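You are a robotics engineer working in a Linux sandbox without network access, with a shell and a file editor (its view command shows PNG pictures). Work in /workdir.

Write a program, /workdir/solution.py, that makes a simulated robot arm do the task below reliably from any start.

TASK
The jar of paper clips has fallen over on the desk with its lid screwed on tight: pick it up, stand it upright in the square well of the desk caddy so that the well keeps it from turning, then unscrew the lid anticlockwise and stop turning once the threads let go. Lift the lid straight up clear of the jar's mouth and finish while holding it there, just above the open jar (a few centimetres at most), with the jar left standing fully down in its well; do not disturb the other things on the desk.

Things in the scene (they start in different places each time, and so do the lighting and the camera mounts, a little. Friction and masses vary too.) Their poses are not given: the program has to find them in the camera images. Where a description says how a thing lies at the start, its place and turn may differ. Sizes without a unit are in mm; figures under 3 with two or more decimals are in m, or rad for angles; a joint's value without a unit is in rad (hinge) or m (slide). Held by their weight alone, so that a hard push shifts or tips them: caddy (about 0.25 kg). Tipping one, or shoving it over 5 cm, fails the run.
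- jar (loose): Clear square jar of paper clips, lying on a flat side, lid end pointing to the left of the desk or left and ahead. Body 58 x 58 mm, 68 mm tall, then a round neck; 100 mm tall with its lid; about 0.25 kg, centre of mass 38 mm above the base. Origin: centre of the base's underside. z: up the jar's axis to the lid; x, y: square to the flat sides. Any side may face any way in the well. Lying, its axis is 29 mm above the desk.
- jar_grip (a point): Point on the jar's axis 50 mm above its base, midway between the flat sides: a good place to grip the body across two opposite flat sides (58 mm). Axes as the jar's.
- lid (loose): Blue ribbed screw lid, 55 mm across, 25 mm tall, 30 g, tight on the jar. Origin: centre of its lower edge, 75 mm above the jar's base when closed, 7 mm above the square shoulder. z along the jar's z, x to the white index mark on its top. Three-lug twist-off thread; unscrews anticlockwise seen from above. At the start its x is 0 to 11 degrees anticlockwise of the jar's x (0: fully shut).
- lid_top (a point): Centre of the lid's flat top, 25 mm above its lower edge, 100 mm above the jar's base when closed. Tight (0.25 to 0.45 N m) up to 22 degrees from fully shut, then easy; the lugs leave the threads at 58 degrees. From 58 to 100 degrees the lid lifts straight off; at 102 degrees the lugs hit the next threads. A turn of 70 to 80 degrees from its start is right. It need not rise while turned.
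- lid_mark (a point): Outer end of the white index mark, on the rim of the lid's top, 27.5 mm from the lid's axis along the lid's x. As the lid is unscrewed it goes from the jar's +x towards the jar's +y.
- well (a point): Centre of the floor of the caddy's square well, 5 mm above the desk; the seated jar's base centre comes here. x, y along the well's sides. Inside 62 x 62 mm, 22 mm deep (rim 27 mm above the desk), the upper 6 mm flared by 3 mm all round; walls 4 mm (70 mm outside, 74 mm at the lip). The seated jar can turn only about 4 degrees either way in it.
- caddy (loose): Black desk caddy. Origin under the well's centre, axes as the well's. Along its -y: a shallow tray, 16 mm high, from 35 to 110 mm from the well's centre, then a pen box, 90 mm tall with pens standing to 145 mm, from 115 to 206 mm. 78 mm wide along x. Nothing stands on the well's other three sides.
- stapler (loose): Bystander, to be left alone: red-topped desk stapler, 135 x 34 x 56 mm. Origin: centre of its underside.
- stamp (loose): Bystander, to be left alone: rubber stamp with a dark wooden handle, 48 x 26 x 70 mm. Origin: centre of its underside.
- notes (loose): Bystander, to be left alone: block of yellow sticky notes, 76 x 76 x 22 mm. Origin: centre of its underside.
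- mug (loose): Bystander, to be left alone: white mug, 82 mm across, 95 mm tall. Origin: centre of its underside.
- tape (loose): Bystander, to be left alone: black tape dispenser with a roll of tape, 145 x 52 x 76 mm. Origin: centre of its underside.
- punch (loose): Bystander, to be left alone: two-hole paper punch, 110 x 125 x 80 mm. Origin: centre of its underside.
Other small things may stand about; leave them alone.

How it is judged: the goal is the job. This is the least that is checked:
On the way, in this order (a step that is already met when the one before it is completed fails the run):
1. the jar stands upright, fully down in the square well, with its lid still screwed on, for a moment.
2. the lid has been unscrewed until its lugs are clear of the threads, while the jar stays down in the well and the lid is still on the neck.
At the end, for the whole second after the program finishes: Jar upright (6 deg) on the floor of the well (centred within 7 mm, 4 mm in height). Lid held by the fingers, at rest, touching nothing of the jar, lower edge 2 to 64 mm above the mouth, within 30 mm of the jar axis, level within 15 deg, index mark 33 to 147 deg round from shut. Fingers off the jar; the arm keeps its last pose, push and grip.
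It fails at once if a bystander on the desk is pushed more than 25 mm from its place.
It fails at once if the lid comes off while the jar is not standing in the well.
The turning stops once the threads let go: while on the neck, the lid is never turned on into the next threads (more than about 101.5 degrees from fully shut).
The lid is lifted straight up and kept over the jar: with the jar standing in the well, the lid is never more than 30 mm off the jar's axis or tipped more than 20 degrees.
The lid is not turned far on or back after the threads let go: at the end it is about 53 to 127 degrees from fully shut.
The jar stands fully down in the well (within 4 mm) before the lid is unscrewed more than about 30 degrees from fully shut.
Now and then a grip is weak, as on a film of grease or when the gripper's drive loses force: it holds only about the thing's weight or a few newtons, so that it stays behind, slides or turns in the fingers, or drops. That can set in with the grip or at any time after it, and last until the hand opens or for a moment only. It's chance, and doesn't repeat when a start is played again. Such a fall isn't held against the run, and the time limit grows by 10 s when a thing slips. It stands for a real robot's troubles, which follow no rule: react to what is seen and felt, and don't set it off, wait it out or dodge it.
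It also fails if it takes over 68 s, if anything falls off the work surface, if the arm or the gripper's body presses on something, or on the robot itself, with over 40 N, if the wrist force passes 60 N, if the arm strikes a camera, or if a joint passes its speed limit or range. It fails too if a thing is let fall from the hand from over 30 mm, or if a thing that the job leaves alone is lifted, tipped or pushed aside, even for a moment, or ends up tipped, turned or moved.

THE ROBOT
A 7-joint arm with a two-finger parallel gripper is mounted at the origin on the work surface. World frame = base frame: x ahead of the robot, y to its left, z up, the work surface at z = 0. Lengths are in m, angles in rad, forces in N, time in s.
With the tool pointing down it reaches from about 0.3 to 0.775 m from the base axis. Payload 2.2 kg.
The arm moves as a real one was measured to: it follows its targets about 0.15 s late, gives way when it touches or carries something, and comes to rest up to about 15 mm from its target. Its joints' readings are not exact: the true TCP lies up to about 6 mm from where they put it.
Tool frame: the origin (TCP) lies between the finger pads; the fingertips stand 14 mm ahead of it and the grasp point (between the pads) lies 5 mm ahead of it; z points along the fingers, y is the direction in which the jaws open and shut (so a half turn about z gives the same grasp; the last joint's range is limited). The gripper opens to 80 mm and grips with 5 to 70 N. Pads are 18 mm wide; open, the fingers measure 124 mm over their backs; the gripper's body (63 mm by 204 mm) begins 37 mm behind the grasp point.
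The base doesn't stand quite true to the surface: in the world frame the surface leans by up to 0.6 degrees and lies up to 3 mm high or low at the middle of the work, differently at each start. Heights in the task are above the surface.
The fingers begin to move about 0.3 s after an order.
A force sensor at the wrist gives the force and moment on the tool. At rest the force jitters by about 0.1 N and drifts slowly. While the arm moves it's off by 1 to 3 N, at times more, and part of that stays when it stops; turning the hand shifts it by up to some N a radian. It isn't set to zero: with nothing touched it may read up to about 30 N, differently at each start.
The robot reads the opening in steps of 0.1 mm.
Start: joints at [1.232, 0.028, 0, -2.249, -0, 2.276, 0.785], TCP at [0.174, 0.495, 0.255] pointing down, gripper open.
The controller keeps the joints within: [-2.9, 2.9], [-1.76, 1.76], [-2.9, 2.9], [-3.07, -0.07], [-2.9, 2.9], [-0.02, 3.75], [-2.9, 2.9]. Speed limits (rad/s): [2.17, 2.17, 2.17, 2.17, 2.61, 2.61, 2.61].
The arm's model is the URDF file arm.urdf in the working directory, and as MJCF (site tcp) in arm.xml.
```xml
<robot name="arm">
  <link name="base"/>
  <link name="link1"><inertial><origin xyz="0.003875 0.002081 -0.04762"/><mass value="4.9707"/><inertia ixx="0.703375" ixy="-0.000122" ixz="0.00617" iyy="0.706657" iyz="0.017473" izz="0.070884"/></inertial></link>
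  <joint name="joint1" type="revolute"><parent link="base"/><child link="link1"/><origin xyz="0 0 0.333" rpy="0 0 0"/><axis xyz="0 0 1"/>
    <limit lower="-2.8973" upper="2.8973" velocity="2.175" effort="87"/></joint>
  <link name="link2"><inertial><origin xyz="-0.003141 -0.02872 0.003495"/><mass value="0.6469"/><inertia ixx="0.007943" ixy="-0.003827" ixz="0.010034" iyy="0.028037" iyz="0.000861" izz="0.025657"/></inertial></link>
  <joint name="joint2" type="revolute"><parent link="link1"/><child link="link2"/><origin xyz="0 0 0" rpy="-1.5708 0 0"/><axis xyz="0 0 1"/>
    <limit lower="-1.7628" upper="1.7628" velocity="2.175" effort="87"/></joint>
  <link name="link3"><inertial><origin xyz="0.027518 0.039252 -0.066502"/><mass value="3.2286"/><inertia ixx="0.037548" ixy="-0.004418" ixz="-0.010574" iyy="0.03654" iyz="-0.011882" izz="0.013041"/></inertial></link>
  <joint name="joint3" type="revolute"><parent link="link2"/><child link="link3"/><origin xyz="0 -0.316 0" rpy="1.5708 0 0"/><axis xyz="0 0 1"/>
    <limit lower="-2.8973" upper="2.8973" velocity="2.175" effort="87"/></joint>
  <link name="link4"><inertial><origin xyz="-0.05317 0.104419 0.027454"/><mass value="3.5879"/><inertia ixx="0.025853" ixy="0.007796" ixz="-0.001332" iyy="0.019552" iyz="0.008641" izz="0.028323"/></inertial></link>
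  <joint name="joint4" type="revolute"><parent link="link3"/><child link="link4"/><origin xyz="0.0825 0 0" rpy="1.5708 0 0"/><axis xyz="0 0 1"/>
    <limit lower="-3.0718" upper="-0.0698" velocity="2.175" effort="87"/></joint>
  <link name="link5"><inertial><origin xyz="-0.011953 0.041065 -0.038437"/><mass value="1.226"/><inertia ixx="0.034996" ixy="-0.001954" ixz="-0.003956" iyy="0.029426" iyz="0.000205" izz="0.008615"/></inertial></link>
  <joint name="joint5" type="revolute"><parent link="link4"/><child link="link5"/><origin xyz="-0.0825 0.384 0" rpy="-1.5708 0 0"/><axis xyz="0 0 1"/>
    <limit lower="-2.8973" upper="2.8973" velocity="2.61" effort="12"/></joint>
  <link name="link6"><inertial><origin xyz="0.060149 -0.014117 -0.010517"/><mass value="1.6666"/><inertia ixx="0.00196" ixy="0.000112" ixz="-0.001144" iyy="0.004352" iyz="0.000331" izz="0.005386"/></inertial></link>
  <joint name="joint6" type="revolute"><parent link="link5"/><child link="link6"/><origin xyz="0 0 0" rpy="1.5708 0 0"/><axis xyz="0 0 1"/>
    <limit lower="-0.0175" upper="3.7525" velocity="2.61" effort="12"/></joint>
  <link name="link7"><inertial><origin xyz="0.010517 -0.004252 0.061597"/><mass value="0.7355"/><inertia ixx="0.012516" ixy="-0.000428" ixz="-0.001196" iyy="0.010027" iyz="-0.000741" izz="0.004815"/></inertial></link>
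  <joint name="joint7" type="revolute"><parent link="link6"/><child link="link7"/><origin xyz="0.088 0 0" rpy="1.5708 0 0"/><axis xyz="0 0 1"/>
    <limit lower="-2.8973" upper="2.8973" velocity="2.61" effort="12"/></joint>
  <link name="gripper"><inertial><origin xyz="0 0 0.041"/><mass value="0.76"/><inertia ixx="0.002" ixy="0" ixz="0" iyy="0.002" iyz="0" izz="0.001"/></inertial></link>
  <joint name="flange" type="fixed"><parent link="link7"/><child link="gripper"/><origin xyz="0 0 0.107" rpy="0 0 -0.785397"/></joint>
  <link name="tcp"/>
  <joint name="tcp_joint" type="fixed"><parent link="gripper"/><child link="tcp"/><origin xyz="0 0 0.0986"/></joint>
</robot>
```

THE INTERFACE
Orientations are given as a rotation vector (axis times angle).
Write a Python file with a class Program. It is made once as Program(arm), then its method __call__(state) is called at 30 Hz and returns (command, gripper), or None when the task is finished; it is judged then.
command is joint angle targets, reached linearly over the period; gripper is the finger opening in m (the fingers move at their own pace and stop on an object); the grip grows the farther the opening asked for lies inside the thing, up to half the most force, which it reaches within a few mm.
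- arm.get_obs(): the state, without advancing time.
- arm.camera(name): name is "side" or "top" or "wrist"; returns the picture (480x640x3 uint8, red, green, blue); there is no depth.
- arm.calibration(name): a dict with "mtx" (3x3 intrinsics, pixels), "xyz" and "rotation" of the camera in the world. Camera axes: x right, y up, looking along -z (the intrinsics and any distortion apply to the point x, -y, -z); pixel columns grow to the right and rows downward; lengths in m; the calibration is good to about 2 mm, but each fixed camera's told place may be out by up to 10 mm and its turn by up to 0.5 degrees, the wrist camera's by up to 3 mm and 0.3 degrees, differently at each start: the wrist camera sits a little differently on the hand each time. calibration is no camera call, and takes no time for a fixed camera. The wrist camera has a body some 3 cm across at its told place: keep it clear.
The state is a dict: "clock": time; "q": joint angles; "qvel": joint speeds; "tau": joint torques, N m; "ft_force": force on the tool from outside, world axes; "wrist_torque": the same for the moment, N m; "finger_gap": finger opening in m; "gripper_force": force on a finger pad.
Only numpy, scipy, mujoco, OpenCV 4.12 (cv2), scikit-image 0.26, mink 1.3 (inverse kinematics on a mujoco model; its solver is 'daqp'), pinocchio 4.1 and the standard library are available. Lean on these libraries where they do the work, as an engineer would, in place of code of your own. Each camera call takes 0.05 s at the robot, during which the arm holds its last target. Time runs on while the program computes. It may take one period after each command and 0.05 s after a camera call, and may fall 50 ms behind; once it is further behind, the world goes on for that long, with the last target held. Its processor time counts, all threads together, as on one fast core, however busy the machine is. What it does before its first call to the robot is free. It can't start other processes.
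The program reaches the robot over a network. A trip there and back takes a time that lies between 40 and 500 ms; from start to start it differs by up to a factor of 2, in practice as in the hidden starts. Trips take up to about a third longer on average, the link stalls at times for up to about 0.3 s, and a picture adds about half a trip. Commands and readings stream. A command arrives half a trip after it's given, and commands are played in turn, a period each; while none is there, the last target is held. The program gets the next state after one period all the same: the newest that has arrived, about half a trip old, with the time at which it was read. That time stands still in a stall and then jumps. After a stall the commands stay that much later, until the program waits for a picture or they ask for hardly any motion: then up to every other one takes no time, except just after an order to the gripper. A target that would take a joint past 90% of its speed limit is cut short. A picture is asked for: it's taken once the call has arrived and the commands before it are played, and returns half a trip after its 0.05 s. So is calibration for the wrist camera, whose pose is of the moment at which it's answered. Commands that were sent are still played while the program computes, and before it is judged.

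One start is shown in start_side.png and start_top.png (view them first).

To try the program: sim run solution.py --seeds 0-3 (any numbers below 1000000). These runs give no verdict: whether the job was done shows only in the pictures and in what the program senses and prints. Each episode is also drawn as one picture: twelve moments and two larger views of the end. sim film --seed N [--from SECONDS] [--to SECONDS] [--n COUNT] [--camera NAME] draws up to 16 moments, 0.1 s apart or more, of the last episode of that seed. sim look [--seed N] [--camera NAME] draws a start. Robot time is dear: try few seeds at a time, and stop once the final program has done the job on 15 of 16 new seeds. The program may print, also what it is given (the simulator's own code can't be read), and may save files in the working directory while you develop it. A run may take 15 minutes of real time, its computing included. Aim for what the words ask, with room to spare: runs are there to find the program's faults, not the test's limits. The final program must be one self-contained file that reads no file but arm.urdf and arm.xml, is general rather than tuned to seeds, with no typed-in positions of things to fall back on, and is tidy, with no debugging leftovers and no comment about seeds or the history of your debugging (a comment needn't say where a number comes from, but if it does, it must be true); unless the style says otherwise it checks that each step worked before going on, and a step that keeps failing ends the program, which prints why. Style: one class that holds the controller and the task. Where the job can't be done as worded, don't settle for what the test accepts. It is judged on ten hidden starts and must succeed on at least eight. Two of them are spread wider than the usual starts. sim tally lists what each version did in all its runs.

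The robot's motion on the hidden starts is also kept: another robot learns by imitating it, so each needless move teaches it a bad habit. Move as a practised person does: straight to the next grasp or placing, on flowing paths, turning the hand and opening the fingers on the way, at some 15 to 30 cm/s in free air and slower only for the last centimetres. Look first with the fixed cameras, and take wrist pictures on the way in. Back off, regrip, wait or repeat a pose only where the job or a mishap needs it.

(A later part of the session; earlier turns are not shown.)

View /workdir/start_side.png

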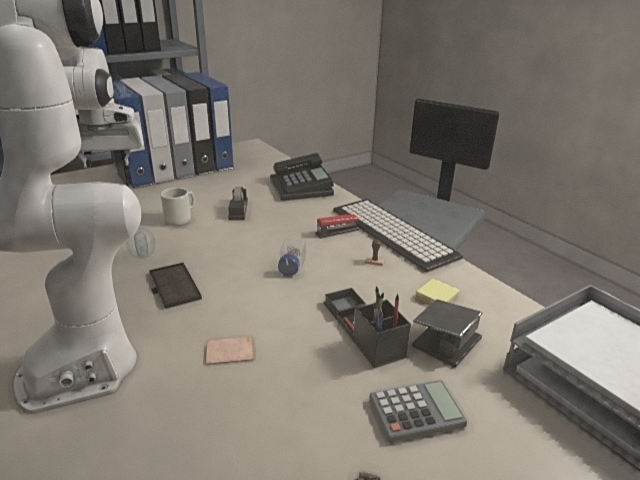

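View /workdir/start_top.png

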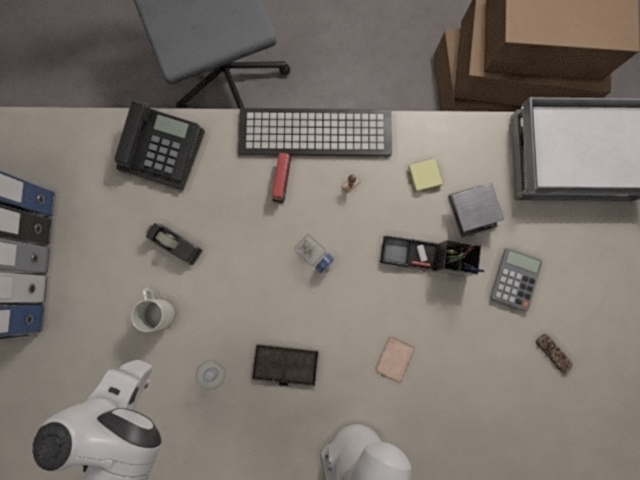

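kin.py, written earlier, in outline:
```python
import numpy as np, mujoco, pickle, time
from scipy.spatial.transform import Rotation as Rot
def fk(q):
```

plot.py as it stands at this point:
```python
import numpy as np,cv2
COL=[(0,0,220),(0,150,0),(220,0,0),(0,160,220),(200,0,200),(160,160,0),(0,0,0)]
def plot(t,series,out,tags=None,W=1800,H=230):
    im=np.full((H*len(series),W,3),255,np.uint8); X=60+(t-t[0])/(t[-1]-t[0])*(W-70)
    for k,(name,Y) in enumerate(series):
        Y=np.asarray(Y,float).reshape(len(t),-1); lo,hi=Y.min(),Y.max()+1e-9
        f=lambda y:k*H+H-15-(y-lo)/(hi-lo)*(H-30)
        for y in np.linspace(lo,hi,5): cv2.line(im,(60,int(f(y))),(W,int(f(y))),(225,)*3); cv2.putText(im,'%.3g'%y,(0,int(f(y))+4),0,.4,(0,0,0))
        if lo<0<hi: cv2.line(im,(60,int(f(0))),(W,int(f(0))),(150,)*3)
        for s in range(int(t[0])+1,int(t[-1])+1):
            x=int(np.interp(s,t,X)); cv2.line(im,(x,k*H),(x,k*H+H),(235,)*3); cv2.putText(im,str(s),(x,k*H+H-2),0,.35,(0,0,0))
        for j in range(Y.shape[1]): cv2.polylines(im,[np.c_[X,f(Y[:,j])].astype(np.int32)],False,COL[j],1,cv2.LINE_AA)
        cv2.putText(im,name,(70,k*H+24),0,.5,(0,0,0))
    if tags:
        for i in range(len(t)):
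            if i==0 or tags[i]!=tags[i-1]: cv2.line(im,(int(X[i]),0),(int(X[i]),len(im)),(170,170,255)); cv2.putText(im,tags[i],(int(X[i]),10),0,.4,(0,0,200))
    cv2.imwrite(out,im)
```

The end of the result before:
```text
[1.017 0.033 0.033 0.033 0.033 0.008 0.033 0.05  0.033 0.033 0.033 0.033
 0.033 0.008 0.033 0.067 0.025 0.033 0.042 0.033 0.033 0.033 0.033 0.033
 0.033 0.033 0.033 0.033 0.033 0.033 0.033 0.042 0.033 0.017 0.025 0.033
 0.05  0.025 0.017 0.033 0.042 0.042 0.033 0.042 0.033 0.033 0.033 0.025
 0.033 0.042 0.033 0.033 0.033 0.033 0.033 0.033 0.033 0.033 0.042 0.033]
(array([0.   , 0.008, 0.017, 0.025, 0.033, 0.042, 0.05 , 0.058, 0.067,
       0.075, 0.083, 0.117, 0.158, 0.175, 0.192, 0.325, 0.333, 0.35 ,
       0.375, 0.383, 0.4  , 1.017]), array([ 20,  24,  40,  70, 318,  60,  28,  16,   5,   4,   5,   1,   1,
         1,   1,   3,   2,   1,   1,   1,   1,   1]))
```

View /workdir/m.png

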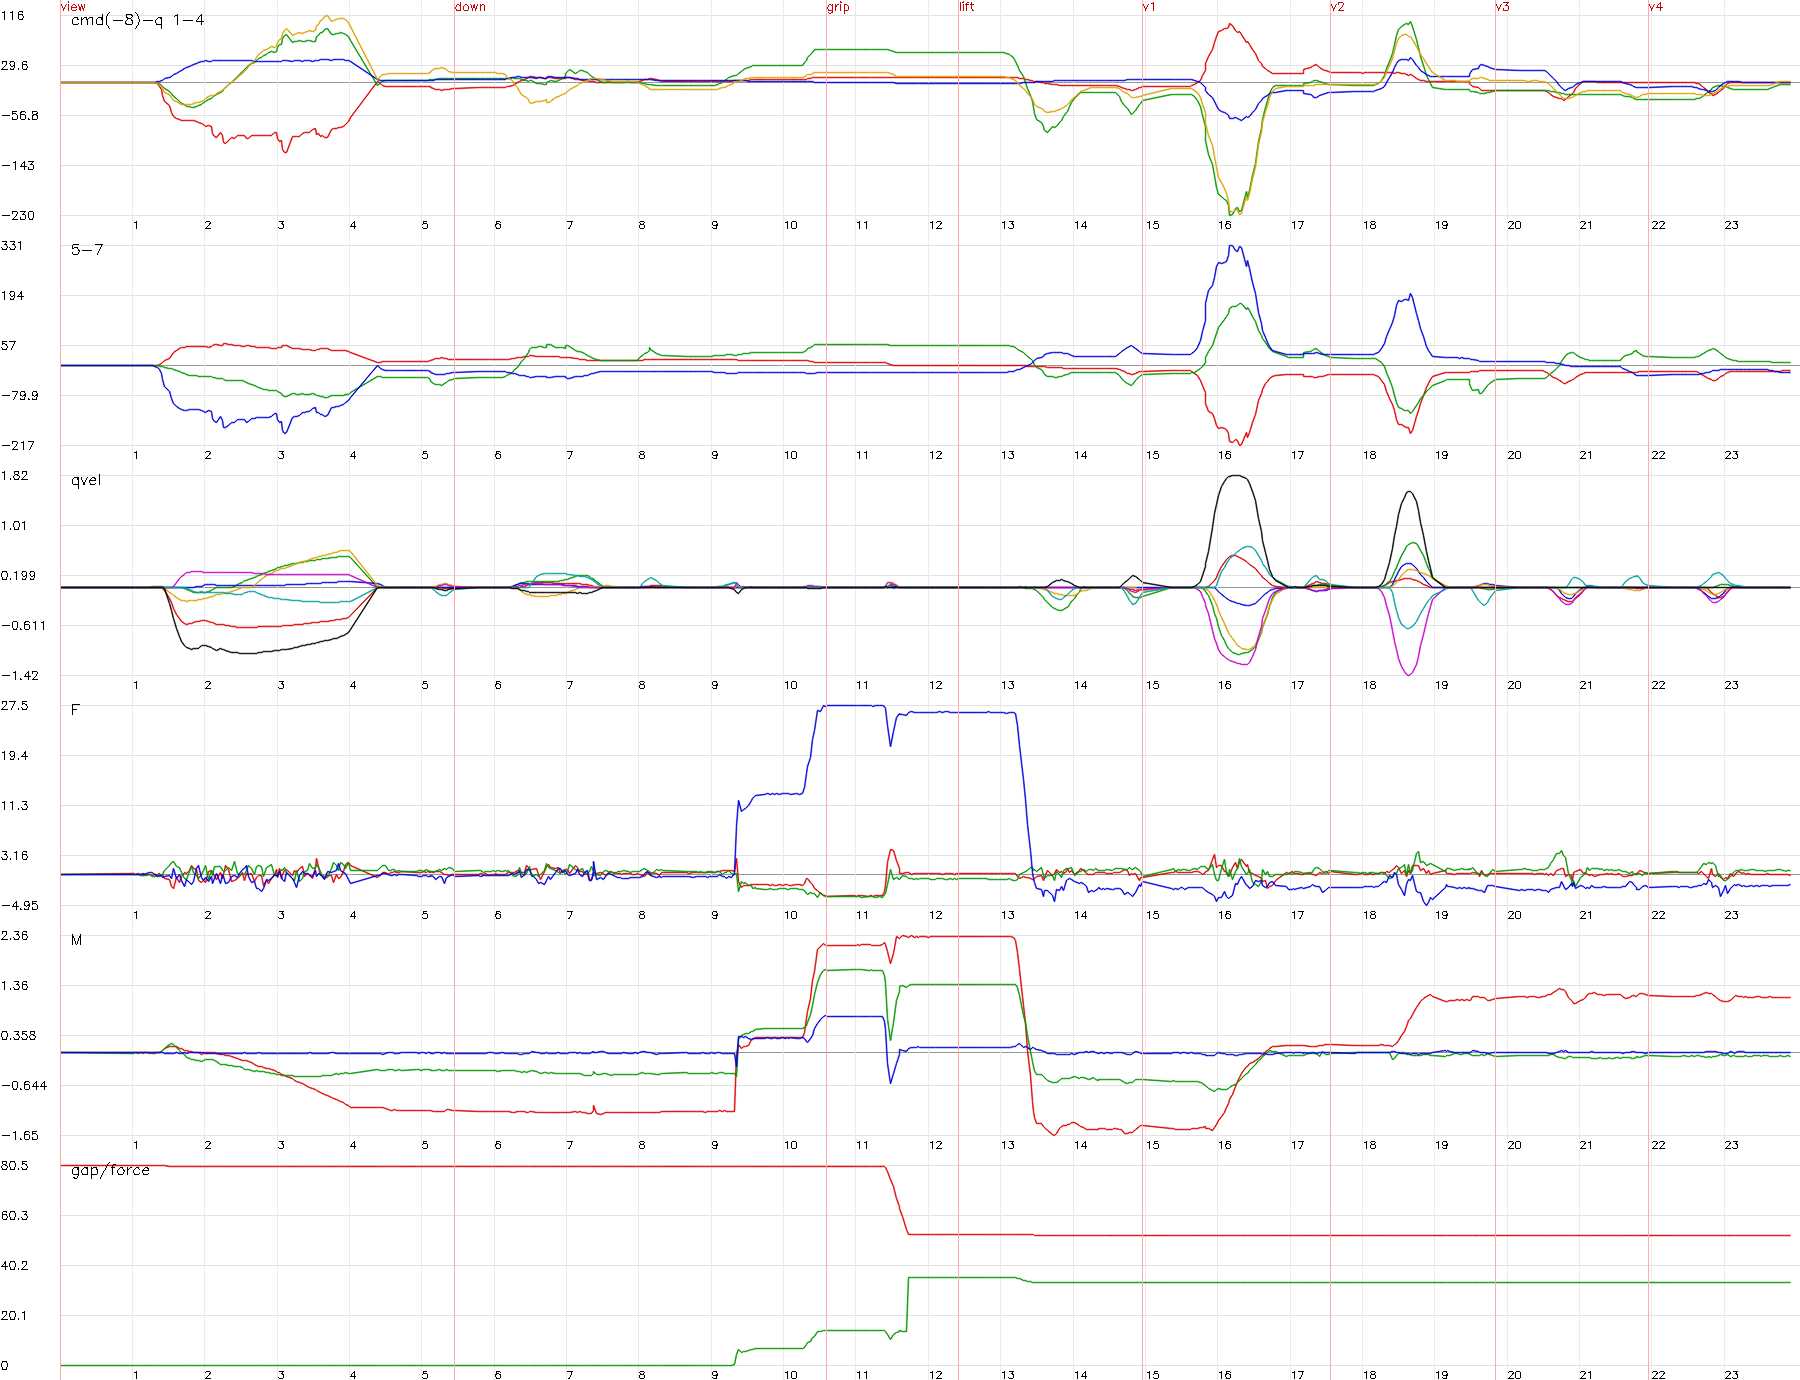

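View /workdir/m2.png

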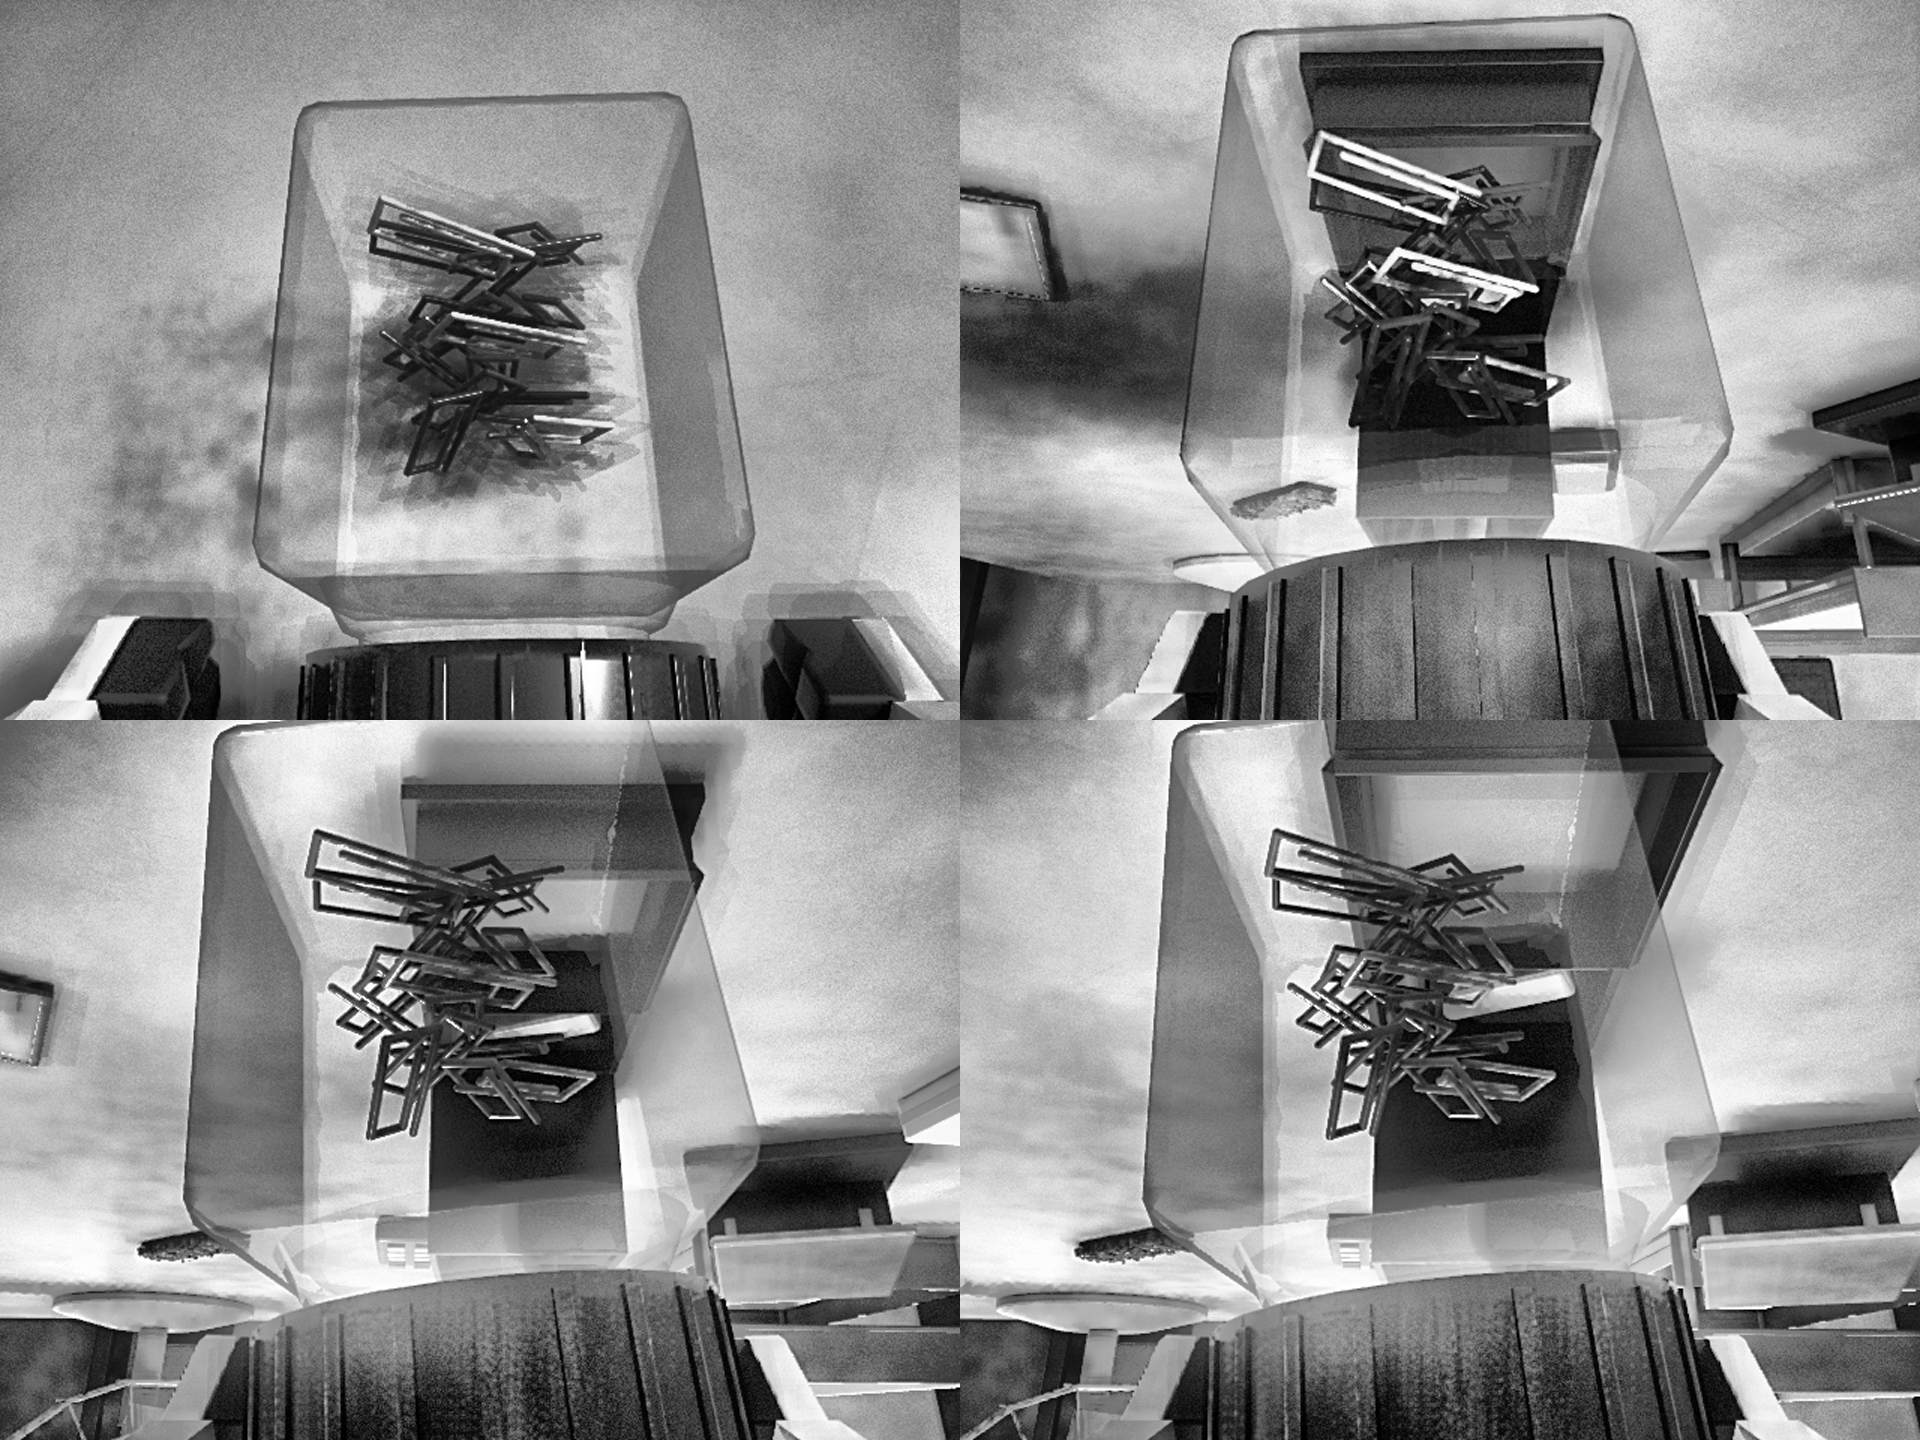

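```bash
cd /workdir; cat > ident.py <<'E'
import pickle,numpy as np,mujoco,sys
from kin import m,d,fk
from plot import plot
np.set_printoptions(precision=3,suppress=True,linewidth=170)
A=[];B=[]
for id in (51,767):
    L,P=pickle.load(open(f'd/exp_{id}.pkl','rb'))
    g=lambda k:np.array([l[k] for l in L]); t=g('clock'); Q=g('q');C=g('cmd');V=g('qvel');T=g('tau')
    G=[];Js=[]
    for q,v in zip(Q,V):
        d.qpos[:]=q; d.qvel[:]=v; mujoco.mj_forward(m,d); G.append(d.qfrc_bias.copy()); J=np.zeros((6,7)); mujoco.mj_jacSite(m,d,J[:3],J[3:],0); Js.append(J)
    R=T-np.array(G)
    for i in range(16,len(t)):
        if np.abs(C[i]-C[i-11]).max()<1e-9 and np.abs(V[i]).max()<.006:
            e=C[i]-Q[i]; J=Js[i]
            A.append(np.c_[np.diag(e),J[:3].T@J[:3]@e,J[3:].T@J[3:]@e,np.eye(7)*(id==51),np.eye(7)*(id!=51)]); B.append(R[i])
    if id==51: plot(t,[(f'j{j+1}',np.c_[R[:,j].clip(-4,4),np.tanh(V[:,j]/.02)]) for j in range(7)],'m.png',[l['tag'] for l in L],H=180)
    free=np.array([l['tag'] in('view',) for l in L])
A=np.concatenate(A);B=np.concatenate(B); x=np.linalg.lstsq(A,B,rcond=None)[0]; print(len(B)//7,x,(A@x-B).reshape(-1,7).std(0),B.reshape(-1,7).std(0))
E
python ident.py
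```

View /workdir/m.png

```text
119 [ 64.315  49.028  43.479   0.228  33.838  13.993  18.206 679.365  -2.772  -0.289   0.28    0.192  -0.703   0.309  -0.115  -0.011  -0.171  -0.183  -0.219  -0.235   0.128
   0.271   0.053] [0.223 0.17  0.313 0.293 0.232 0.179 0.098] [0.977 6.039 1.36  3.794 0.854 0.744 0.244]
```

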